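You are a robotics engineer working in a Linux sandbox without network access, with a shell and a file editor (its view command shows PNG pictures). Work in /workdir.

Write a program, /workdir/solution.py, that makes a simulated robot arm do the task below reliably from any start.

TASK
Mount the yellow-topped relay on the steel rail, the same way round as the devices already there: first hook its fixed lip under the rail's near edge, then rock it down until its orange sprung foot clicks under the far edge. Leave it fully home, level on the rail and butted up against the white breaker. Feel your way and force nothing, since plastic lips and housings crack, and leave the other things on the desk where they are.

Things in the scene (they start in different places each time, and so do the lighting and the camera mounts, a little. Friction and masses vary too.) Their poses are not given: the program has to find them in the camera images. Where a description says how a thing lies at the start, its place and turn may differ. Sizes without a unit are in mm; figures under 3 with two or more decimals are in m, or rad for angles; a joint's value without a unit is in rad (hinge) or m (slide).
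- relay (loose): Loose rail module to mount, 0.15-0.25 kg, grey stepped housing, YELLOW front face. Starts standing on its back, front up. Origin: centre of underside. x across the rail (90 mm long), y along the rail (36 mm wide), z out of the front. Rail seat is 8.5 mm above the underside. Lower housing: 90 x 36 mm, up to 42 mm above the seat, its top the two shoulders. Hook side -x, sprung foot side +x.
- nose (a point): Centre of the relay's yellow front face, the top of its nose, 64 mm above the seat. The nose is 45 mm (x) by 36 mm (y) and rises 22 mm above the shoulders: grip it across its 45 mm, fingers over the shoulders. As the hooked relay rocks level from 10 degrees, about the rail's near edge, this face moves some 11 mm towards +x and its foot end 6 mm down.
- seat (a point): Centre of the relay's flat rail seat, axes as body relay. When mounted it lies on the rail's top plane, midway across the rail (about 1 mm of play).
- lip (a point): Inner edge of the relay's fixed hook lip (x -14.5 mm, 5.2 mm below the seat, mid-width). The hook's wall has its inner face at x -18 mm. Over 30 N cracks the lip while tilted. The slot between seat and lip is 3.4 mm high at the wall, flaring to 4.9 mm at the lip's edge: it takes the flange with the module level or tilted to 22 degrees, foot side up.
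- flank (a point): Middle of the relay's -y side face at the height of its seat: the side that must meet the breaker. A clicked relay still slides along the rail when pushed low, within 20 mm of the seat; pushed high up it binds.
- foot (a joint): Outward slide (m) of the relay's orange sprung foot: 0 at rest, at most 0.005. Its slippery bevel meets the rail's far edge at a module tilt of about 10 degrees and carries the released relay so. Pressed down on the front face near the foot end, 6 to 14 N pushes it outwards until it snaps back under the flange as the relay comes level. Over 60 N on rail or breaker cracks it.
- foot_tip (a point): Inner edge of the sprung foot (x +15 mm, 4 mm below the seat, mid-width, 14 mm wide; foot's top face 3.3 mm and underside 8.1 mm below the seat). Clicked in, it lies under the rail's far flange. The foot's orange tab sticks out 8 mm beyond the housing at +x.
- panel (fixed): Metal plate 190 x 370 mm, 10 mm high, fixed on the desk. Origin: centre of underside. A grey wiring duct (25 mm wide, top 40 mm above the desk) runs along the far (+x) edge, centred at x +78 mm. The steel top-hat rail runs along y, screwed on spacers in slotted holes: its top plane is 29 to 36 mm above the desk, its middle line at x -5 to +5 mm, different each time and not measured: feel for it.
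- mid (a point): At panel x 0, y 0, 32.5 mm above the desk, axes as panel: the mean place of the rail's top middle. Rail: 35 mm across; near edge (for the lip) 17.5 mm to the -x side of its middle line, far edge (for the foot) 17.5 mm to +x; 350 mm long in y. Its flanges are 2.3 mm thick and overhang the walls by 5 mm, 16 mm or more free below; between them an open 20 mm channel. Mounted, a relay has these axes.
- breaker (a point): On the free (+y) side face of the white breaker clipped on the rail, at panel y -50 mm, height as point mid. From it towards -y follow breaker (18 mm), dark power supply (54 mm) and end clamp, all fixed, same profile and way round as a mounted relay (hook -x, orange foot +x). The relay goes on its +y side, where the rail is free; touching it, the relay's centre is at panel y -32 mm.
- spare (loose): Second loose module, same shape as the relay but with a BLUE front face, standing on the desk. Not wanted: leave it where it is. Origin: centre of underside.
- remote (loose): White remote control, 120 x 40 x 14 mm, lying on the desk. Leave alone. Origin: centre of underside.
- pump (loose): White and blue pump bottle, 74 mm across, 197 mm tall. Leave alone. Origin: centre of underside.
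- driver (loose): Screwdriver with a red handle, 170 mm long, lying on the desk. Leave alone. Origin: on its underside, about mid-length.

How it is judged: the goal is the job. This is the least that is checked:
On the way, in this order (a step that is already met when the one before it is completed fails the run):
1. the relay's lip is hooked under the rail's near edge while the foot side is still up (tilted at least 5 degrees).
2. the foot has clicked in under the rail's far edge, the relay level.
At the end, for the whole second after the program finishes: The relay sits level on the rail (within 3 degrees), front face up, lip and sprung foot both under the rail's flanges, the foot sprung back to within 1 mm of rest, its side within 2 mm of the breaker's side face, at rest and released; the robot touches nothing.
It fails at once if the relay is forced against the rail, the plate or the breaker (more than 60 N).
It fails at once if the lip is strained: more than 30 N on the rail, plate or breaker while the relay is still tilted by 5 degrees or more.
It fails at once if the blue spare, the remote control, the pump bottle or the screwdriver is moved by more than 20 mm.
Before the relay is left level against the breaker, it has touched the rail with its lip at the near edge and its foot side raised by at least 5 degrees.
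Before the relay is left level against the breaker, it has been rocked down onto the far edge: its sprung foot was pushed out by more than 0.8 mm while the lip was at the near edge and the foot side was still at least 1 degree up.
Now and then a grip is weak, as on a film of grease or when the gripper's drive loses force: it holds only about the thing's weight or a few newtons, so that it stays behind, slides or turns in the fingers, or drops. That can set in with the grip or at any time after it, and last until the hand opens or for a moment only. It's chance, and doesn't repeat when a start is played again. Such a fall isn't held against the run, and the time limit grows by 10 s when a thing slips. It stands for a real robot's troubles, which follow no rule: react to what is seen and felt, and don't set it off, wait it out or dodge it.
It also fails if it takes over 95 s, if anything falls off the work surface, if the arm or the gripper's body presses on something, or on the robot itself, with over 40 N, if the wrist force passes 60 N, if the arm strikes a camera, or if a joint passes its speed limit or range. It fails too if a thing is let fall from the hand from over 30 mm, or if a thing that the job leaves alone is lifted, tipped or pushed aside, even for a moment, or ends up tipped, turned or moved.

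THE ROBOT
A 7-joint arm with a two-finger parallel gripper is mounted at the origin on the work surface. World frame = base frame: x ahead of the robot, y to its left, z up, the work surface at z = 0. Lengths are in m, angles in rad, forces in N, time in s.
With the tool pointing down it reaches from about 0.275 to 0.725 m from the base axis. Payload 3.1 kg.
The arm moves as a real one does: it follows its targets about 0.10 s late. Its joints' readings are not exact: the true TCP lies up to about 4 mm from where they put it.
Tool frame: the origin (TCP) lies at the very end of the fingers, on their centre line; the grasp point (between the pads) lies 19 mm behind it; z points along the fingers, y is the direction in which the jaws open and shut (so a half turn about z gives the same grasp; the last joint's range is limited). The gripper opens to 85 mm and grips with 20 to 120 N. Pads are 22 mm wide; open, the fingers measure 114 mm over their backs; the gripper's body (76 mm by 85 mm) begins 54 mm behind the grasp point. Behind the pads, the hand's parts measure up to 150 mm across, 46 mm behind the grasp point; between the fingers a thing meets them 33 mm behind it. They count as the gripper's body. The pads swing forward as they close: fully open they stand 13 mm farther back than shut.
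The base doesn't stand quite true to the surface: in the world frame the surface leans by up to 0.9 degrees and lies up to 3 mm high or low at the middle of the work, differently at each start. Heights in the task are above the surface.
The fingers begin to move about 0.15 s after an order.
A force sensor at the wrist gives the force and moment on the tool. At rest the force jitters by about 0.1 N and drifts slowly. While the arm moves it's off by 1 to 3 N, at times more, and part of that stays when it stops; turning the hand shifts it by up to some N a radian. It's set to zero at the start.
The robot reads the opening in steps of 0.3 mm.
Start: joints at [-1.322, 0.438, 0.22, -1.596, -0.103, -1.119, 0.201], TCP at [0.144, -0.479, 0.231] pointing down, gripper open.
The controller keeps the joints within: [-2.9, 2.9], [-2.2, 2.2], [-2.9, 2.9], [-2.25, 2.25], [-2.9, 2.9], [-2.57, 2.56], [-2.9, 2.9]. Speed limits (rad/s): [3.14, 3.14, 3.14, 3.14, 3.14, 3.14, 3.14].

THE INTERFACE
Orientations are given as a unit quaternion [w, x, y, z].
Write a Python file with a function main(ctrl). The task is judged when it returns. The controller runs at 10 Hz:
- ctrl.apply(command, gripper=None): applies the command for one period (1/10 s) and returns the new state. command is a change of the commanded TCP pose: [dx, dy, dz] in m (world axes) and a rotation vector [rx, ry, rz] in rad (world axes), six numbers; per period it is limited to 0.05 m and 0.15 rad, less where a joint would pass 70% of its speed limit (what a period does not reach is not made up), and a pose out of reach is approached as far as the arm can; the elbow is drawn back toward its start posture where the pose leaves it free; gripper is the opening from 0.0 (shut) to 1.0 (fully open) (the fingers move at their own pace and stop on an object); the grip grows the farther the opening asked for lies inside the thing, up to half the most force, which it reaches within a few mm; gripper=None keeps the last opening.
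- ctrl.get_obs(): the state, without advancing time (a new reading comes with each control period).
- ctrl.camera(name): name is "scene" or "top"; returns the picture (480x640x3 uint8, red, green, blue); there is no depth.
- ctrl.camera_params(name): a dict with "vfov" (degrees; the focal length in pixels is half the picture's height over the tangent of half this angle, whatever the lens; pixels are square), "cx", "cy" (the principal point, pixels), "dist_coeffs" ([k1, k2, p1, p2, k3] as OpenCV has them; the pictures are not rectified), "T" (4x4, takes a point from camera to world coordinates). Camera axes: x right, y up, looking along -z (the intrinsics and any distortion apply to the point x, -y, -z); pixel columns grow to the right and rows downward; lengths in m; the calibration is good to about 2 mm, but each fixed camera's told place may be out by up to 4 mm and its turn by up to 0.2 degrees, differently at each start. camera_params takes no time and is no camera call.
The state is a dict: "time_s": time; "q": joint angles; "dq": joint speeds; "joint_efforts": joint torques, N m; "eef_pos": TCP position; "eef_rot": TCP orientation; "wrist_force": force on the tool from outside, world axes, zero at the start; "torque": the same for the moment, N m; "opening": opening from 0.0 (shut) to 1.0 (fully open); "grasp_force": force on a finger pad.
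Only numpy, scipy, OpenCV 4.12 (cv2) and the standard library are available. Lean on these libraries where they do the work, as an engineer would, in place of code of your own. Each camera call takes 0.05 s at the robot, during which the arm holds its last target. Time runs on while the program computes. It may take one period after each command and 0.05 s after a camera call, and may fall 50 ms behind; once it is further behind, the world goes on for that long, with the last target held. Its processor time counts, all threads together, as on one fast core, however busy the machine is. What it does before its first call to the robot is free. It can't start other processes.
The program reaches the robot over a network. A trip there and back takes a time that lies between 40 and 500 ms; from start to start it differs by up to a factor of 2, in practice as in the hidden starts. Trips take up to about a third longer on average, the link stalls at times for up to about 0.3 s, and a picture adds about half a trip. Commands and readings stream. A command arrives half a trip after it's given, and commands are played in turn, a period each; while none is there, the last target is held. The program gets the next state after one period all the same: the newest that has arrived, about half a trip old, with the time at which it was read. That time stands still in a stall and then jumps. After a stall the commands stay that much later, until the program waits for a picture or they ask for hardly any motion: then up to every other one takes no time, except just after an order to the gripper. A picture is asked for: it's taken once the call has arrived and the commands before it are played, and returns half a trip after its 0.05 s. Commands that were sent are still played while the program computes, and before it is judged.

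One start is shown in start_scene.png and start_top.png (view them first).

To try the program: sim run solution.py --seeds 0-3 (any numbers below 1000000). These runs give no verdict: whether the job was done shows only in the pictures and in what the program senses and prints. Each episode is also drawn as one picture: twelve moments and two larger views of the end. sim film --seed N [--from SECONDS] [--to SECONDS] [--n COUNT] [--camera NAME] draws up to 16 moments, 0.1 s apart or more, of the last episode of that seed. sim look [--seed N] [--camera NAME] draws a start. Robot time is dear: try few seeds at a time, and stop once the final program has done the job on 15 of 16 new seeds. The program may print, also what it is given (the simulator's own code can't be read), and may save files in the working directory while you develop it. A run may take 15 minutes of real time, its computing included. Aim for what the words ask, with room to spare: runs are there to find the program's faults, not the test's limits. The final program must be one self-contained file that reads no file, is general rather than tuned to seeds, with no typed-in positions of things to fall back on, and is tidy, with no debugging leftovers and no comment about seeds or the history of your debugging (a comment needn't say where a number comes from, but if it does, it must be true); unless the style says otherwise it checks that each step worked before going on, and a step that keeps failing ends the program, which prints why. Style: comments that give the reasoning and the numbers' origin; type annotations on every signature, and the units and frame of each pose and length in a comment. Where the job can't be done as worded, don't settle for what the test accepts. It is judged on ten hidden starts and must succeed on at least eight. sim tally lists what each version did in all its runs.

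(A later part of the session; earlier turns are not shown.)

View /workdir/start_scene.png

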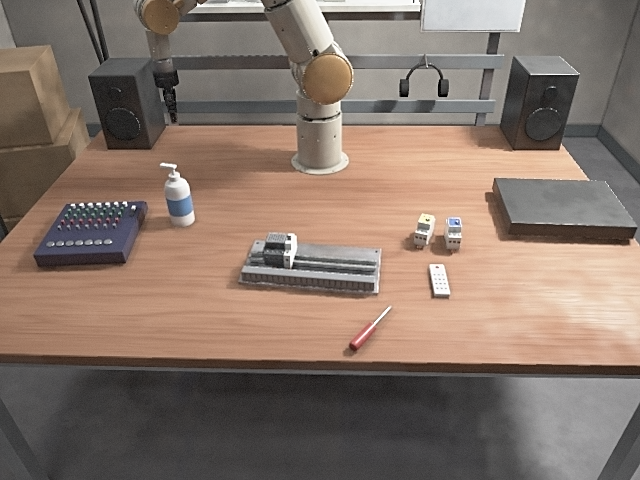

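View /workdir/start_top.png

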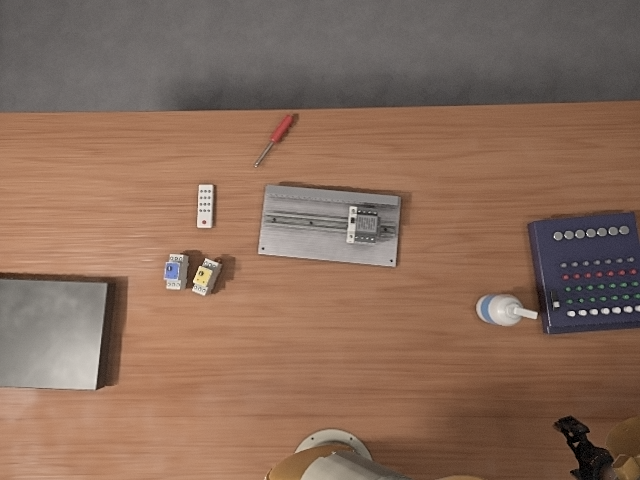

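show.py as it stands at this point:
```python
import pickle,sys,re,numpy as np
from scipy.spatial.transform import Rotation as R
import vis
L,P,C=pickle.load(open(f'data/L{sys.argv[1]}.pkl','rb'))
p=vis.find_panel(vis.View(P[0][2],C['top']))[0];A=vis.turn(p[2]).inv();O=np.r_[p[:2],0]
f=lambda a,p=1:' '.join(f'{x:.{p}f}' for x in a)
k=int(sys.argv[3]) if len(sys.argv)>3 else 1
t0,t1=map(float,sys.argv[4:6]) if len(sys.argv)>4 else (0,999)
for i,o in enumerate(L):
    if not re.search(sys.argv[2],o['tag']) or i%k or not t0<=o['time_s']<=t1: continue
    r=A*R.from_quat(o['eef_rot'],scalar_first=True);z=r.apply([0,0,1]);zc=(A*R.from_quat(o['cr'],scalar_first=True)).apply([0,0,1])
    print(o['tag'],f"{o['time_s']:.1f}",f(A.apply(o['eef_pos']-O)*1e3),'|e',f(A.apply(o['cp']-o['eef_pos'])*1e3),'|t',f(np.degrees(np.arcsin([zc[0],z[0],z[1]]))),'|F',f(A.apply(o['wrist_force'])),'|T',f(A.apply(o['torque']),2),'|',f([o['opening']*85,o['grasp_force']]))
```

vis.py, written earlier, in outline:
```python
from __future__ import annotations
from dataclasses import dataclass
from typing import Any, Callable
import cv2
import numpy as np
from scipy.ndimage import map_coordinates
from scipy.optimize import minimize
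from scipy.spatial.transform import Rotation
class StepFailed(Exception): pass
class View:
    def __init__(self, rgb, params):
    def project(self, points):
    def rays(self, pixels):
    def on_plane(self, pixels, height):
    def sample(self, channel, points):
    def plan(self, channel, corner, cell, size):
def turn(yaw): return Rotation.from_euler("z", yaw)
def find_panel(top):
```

```bash
cd /workdir; python3 show.py 0 . 1 34.5 41.5
```

View /workdir/pics/film_14_0.png

```text
hook 34.5 -14.1 -21.7 82.4 |e 0.8 -0.0 0.4 |t 19.0 19.0 0.0 |F -0.6 -1.0 -2.1 |T -0.02 0.51 -0.01 | 43.6 62.6
hook 34.6 -13.9 -21.7 82.5 |e 0.8 -0.0 0.4 |t 19.0 19.0 0.0 |F -0.4 -1.4 -2.3 |T -0.03 0.51 -0.01 | 43.6 62.6
hook 34.8 -13.7 -21.7 82.6 |e 0.8 -0.0 0.4 |t 19.0 19.0 0.0 |F -0.4 -1.2 -2.3 |T -0.02 0.51 0.01 | 43.6 62.6
hook 34.9 -13.5 -21.7 82.6 |e 0.8 -0.0 0.4 |t 19.0 19.0 0.0 |F -0.4 -1.2 -2.6 |T -0.03 0.49 -0.01 | 43.6 62.6
hook 35.0 -13.3 -21.7 82.7 |e 0.8 -0.0 0.3 |t 19.0 19.0 0.0 |F -0.4 -1.4 -2.5 |T -0.02 0.50 -0.00 | 43.6 62.6
hook 35.0 -13.1 -21.7 82.8 |e 0.8 -0.0 0.3 |t 19.0 19.0 0.0 |F -0.5 -1.3 -2.6 |T -0.03 0.49 0.01 | 43.6 62.6
hook 35.1 -12.9 -21.7 82.9 |e 0.8 -0.0 0.3 |t 19.0 19.0 0.0 |F -0.4 -1.4 -2.6 |T -0.03 0.51 0.01 | 43.6 62.6
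hook 35.2 -12.6 -21.7 82.9 |e 0.8 -0.0 0.3 |t 19.0 19.0 0.0 |F -0.7 -1.4 -2.2 |T -0.03 0.51 0.02 | 43.6 62.6
hook 35.3 -12.5 -21.7 83.0 |e 0.8 -0.0 0.4 |t 19.0 19.0 0.0 |F -0.5 -1.4 -2.4 |T -0.03 0.51 0.00 | 43.6 62.6
hook 35.5 -12.2 -21.7 83.1 |e 0.8 -0.0 0.3 |t 19.0 19.0 0.0 |F -0.7 -1.4 -2.5 |T -0.03 0.51 -0.00 | 43.6 62.6
hook 35.5 -12.0 -21.7 83.2 |e 0.8 -0.0 0.3 |t 19.0 19.0 0.0 |F -0.6 -1.4 -2.5 |T -0.02 0.51 -0.02 | 43.6 62.6
hook 35.6 -11.9 -21.7 83.2 |e 0.9 -0.0 0.4 |t 19.0 19.0 0.0 |F -0.8 -1.5 -2.7 |T -0.01 0.58 0.02 | 43.6 62.6
hook 35.8 -11.8 -21.7 83.2 |e 1.0 -0.0 0.5 |t 19.0 19.0 0.0 |F -1.2 -1.4 -2.9 |T 0.01 0.68 0.02 | 43.6 62.6
hook 35.9 -11.8 -21.7 83.2 |e 1.2 0.0 0.5 |t 19.0 18.9 -0.0 |F -1.8 -1.3 -2.7 |T 0.01 0.82 0.01 | 43.6 62.5
hook 36.0 -11.7 -21.7 83.2 |e 1.3 0.0 0.6 |t 19.0 18.9 -0.0 |F -2.5 -1.0 -2.7 |T 0.05 0.98 0.03 | 43.6 62.5
hook 36.0 -11.7 -21.7 83.2 |e 1.5 0.1 0.7 |t 19.0 18.9 -0.0 |F -3.2 -1.2 -2.9 |T 0.07 1.20 0.04 | 43.6 62.5
hook 36.1 -11.6 -21.8 83.1 |e 1.5 0.1 0.7 |t 19.0 18.9 -0.0 |F -4.4 -1.0 -2.7 |T 0.12 1.43 0.03 | 43.6 62.6
hook 36.2 -11.5 -21.8 83.1 |e 1.6 0.1 0.8 |t 19.0 18.9 -0.0 |F -5.0 -0.8 -3.0 |T 0.13 1.69 0.07 | 43.6 62.6
ease 36.4 -11.5 -21.8 83.1 |e -0.1 0.0 0.0 |t 19.0 18.8 -0.0 |F -6.1 -0.9 -3.2 |T 0.16 1.93 0.07 | 43.6 62.6
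ease 36.5 -11.4 -21.8 83.1 |e -0.1 0.0 0.0 |t 19.0 18.8 -0.0 |F -6.4 -0.6 -3.2 |T 0.18 2.02 0.07 | 43.6 62.7
ease 36.5 -11.4 -21.8 83.1 |e -0.1 0.1 0.0 |t 19.0 18.8 -0.0 |F -6.6 -0.3 -3.2 |T 0.21 2.09 0.08 | 43.6 62.7
ease 36.6 -11.4 -21.9 83.1 |e -0.1 0.1 0.1 |t 19.0 18.8 -0.0 |F -6.5 -0.6 -3.7 |T 0.16 2.07 0.07 | 43.6 62.7
ease 36.7 -11.4 -21.9 83.1 |e -0.1 0.1 0.1 |t 19.0 18.8 -0.0 |F -6.7 -0.5 -3.5 |T 0.17 2.05 0.07 | 43.6 62.7
ease 36.9 -11.4 -21.9 83.1 |e -0.1 0.1 0.1 |t 19.0 18.8 -0.0 |F -6.7 -0.6 -3.3 |T 0.17 2.07 0.06 | 43.6 62.7
rock 37.0 -11.4 -21.9 83.1 |e -0.2 0.1 0.0 |t 19.0 18.8 -0.0 |F -6.3 -0.3 -3.3 |T 0.17 2.07 0.07 | 43.6 62.7
rock 37.0 -11.4 -21.9 83.1 |e 0.0 0.1 0.0 |t 18.7 18.8 -0.0 |F -6.5 -0.5 -3.4 |T 0.15 2.06 0.08 | 43.6 62.7
rock 37.1 -11.4 -21.9 83.1 |e 0.2 0.1 -0.0 |t 18.4 18.8 -0.0 |F -6.5 -0.6 -3.3 |T 0.14 2.05 0.07 | 43.6 62.7
rock 37.2 -11.4 -21.9 83.1 |e 0.4 0.1 -0.1 |t 18.0 18.8 -0.0 |F -6.5 -0.6 -3.6 |T 0.15 2.06 0.06 | 43.6 62.7
rock 37.4 -11.4 -21.8 83.1 |e 0.6 0.0 -0.1 |t 17.7 18.8 -0.0 |F -6.9 -1.1 -2.8 |T 0.01 2.07 0.03 | 43.6 62.7
rock 37.5 -11.3 -21.9 82.8 |e 0.7 0.1 0.1 |t 17.4 18.6 -0.0 |F -3.0 -0.8 -1.0 |T 0.13 0.96 0.04 | 43.6 62.8
rock 37.5 -11.0 -21.9 82.7 |e 0.6 0.1 0.2 |t 17.1 18.3 -0.0 |F -4.0 -0.9 1.7 |T 0.13 1.12 0.05 | 43.6 63.1
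rock 37.6 -10.8 -21.9 82.7 |e 0.6 0.1 0.2 |t 16.7 18.0 -0.0 |F -4.8 -0.7 4.8 |T 0.17 1.09 0.07 | 43.6 63.5
rock 37.8 -10.5 -21.9 82.6 |e 0.5 0.1 0.3 |t 16.4 17.7 -0.0 |F -4.8 -0.6 7.0 |T 0.22 1.01 0.07 | 43.6 63.8
rock 37.9 -10.3 -21.9 82.5 |e 0.5 0.1 0.3 |t 16.1 17.3 -0.0 |F -5.6 -0.3 8.9 |T 0.27 1.02 0.09 | 43.6 64.0
rock 38.0 -10.0 -21.9 82.5 |e 0.4 0.1 0.3 |t 15.8 17.0 -0.0 |F -5.6 0.2 10.3 |T 0.30 1.06 0.10 | 43.6 64.2
rock 38.0 -9.7 -21.9 82.4 |e 0.3 0.1 0.3 |t 15.5 16.7 -0.0 |F -6.2 -0.0 11.0 |T 0.33 1.04 0.08 | 43.6 64.3
rock 38.1 -9.5 -21.9 82.4 |e 0.3 0.1 0.4 |t 15.1 16.4 -0.0 |F -6.1 0.2 11.8 |T 0.36 1.03 0.09 | 43.6 64.4
rock 38.2 -9.3 -21.9 82.4 |e 0.2 0.1 0.4 |t 14.8 16.1 -0.0 |F -5.8 -0.1 12.4 |T 0.36 1.01 0.09 | 43.6 64.4
rock 38.4 -9.0 -21.9 82.3 |e 0.2 0.1 0.4 |t 14.5 15.8 -0.0 |F -5.6 0.5 12.5 |T 0.39 0.96 0.09 | 43.6 64.4
rock 38.5 -8.7 -21.9 82.3 |e 0.1 0.1 0.4 |t 14.2 15.4 -0.0 |F -5.5 0.5 11.9 |T 0.37 0.92 0.09 | 43.6 64.4
rock 38.5 -8.5 -21.9 82.3 |e 0.1 0.1 0.4 |t 13.8 15.1 -0.0 |F -5.1 0.4 11.3 |T 0.34 0.88 0.07 | 43.6 64.5
rock 38.6 -8.3 -21.9 82.2 |e 0.1 0.1 0.4 |t 13.5 14.8 -0.0 |F -4.7 0.4 10.0 |T 0.34 0.82 0.07 | 43.6 64.3
rock 38.8 -8.0 -21.8 82.2 |e 0.0 0.1 0.4 |t 13.2 14.5 -0.0 |F -3.7 0.3 8.4 |T 0.29 0.70 0.05 | 43.6 64.0
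rock 38.9 -7.8 -21.8 82.2 |e 0.0 0.0 0.3 |t 12.9 14.2 -0.0 |F -3.0 -0.2 6.6 |T 0.25 0.62 0.08 | 43.6 63.7
rock 39.0 -7.6 -21.8 82.2 |e 0.0 0.0 0.3 |t 12.6 13.9 0.0 |F -2.1 0.0 4.7 |T 0.22 0.52 0.04 | 43.6 63.4
rock 39.0 -7.4 -21.8 82.2 |e 0.0 0.0 0.2 |t 12.2 13.5 0.0 |F -0.8 -0.5 2.5 |T 0.13 0.25 0.04 | 43.6 63.1
rock 39.1 -7.6 -22.0 82.1 |e 0.5 0.2 0.3 |t 11.9 13.2 -0.0 |F -0.8 -0.7 0.3 |T 0.03 0.24 -0.01 | 43.6 62.9
rock 39.2 -7.7 -22.0 82.0 |e 0.8 0.2 0.3 |t 11.6 12.8 -0.0 |F -0.3 -1.3 -1.2 |T -0.05 0.12 0.01 | 43.6 62.6
rock 39.4 -7.5 -21.9 82.2 |e 0.9 0.1 0.1 |t 11.3 12.5 0.0 |F -0.1 -1.4 -1.6 |T -0.06 0.12 0.00 | 43.6 62.6
rock 39.5 -7.2 -21.9 82.4 |e 0.9 0.1 -0.1 |t 10.9 12.2 0.0 |F -0.3 -1.6 -1.6 |T -0.07 0.14 -0.00 | 43.6 62.6
rock 39.5 -7.0 -21.8 82.6 |e 0.9 -0.0 -0.4 |t 10.6 11.9 0.0 |F -0.2 -1.3 -2.3 |T -0.05 0.21 -0.00 | 43.6 62.6
rock 39.6 -6.7 -21.7 82.8 |e 0.9 -0.1 -0.7 |t 10.3 11.6 0.0 |F -0.7 -1.1 -2.5 |T -0.03 0.32 0.01 | 43.6 62.6
rock 39.8 -6.2 -21.6 83.2 |e 0.7 -0.2 -1.1 |t 10.0 11.3 0.0 |F -0.5 -1.4 -2.6 |T -0.03 0.32 0.02 | 43.6 62.6
rock 39.9 -6.0 -21.6 83.4 |e 0.7 -0.2 -1.4 |t 9.7 11.0 0.0 |F -0.3 -1.5 -5.7 |T -0.06 0.41 -0.00 | 43.6 62.2
rock 39.9 -5.9 -21.6 83.3 |e 0.8 -0.2 -1.4 |t 9.3 10.7 0.0 |F -1.0 -1.0 -4.6 |T -0.01 0.52 0.00 | 43.6 62.2
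rock 40.0 -5.2 -21.7 83.1 |e 0.4 -0.1 -1.2 |t 9.0 10.4 0.0 |F -1.0 -1.0 -2.8 |T -0.02 0.32 0.01 | 43.6 62.3
rock 40.1 -4.8 -21.7 82.8 |e 0.2 -0.1 -1.0 |t 8.7 10.0 0.0 |F -0.5 -1.2 -1.8 |T -0.03 0.14 -0.00 | 43.6 62.5
rock 40.2 -4.4 -21.7 82.7 |e 0.1 -0.1 -1.0 |t 8.4 9.8 0.0 |F -0.4 -1.2 0.5 |T -0.03 0.03 0.02 | 43.6 62.9
rock 40.3 -4.2 -21.7 82.6 |e 0.1 -0.1 -1.0 |t 8.1 9.4 0.0 |F -0.3 -1.4 1.9 |T -0.01 -0.05 0.04 | 43.6 63.0
rock 40.5 -3.9 -21.7 82.4 |e 0.1 -0.1 -0.8 |t 7.7 9.1 0.0 |F 0.2 -1.1 2.4 |T -0.02 -0.23 0.02 | 43.6 63.1
rock 40.5 -3.6 -21.7 82.3 |e 0.1 -0.1 -0.8 |t 7.4 8.8 0.0 |F 1.0 -1.2 2.4 |T -0.03 -0.34 0.02 | 43.6 63.2
rock 40.6 -3.4 -21.7 82.2 |e 0.2 -0.1 -0.8 |t 7.1 8.4 0.0 |F 0.6 -1.1 5.4 |T 0.02 -0.46 0.03 | 43.6 63.4
rock 40.8 -3.3 -21.7 81.8 |e 0.3 -0.1 -0.5 |t 6.8 8.1 0.0 |F 2.5 -1.6 0.4 |T -0.05 -0.70 0.01 | 43.6 62.7
rock 40.8 -3.4 -21.6 81.5 |e 0.7 -0.1 -0.2 |t 6.4 7.7 0.0 |F 2.1 -1.2 0.4 |T -0.03 -0.72 0.03 | 43.6 62.7
rock 41.0 -3.3 -21.7 81.4 |e 0.8 -0.1 -0.2 |t 6.1 7.4 0.0 |F 2.2 -1.4 0.1 |T 0.00 -0.71 0.03 | 43.6 62.7
rock 41.0 -3.0 -21.7 81.4 |e 0.9 -0.1 -0.2 |t 5.8 7.1 0.0 |F 2.6 -1.3 0.2 |T 0.00 -0.74 0.02 | 43.6 62.7
rock 41.1 -2.8 -21.7 81.3 |e 0.9 -0.1 -0.3 |t 5.5 6.7 0.0 |F 2.4 -1.0 0.7 |T 0.00 -0.76 0.03 | 43.6 62.7
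rock 41.2 -2.5 -21.8 81.3 |e 1.0 -0.0 -0.3 |t 5.2 6.4 0.0 |F 2.8 -1.2 0.0 |T -0.01 -0.78 0.04 | 43.6 62.8
rock 41.4 -2.3 -21.8 81.2 |e 1.0 -0.0 -0.2 |t 4.8 6.1 0.0 |F 3.5 -1.3 -2.5 |T -0.03 -0.80 0.03 | 43.6 62.4
rock 41.5 -2.3 -21.8 80.9 |e 1.3 -0.0 -0.0 |t 4.5 5.7 0.0 |F 3.4 -1.4 -1.9 |T -0.01 -0.80 0.03 | 43.6 62.4
```

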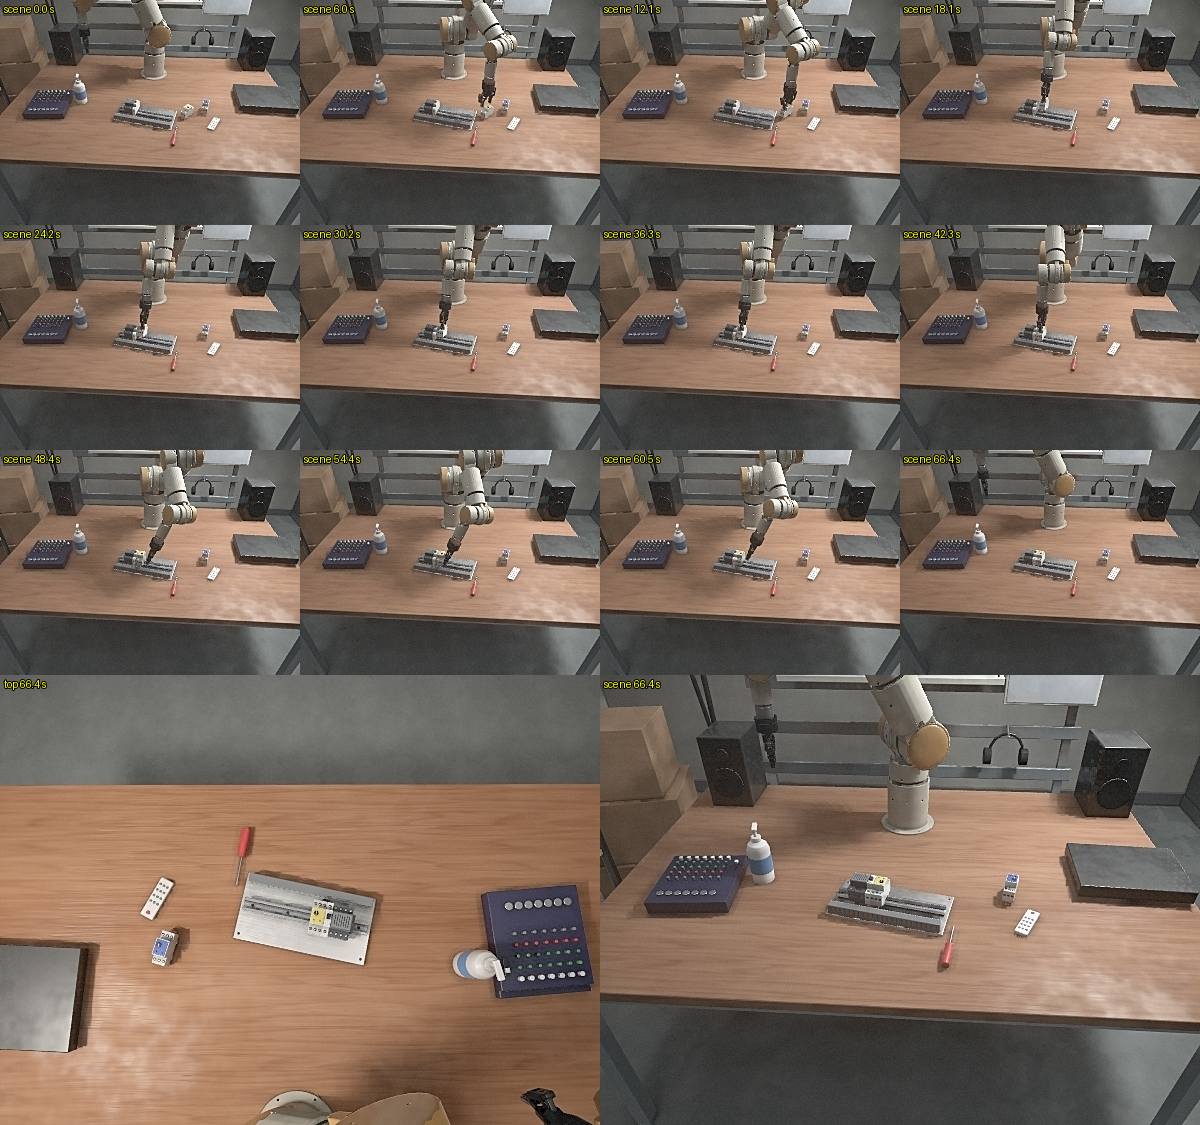

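```bash
cd /workdir; cat > t3.py <<'E'
from vis import *
import pickle
np.set_printoptions(precision=3,suppress=True,linewidth=200)
for i in range(12):
    d=pickle.load(open(f'data/s{i}.pkl','rb'));t=View(d['top'],d['top_p']);r,g,b=cv2.split(t.rgb.astype(np.float32));y=(2*g-r-b)/t.light
    q=find_relay(t);p=find_panel(t)[0]
    pl=t.sample(y,turn(p[2]).apply([(x,yy,.01) for x in np.linspace(-.08,.08,10) for yy in np.linspace(-.17,.17,20)])+np.r_[p[:2],0])
    s=cv2.GaussianBlur(y,(0,0),1.5)
    print(i,np.array([q[4],np.median(y),np.median(pl),q[4]-np.median(y),np.median(pl)-np.median(y),s[420:][t.warmth[420:]>.15].max()-np.median(y)]))
L,P,C=pickle.load(open('data/L0.pkl','rb'))
T=[]
for n,i,im in P[1:]:
    u=View(im,C[n]).project([.57,-.05,.07])[0];T.append(cv2.resize(cv2.getRectSubPix(im,(90,90),tuple(np.round(u)+.5)),None,fx=5,fy=5,interpolation=cv2.INTER_CUBIC))
cv2.imwrite('z.png',np.vstack([np.hstack(T[::2]),np.hstack(T[1::2])])[...,::-1])
E
python3 t3.py
```

View /workdir/z.png

```text
0 [ 0.071 -0.034  0.     0.105  0.034  0.07 ]
1 [ 0.077 -0.038  0.018  0.114  0.055  0.065]
2 [ 0.06  -0.027  0.     0.087  0.027  0.05 ]
3 [ 0.054 -0.021  0.005  0.075  0.026  0.052]
4 [ 0.064 -0.03  -0.009  0.095  0.021  0.052]
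5 [ 0.058 -0.021  0.011  0.079  0.032  0.065]
6 [ 0.065 -0.022  0.     0.087  0.022  0.03 ]
7 [ 0.067 -0.034  0.     0.101  0.034  0.06 ]
8 [ 0.08  -0.025  0.016  0.106  0.042  0.053]
9 [ 0.052 -0.025  0.     0.077  0.025  0.048]
10 [ 0.079 -0.038 -0.004  0.118  0.034  0.058]
11 [ 0.084 -0.022  0.008  0.106  0.03   0.051]
```

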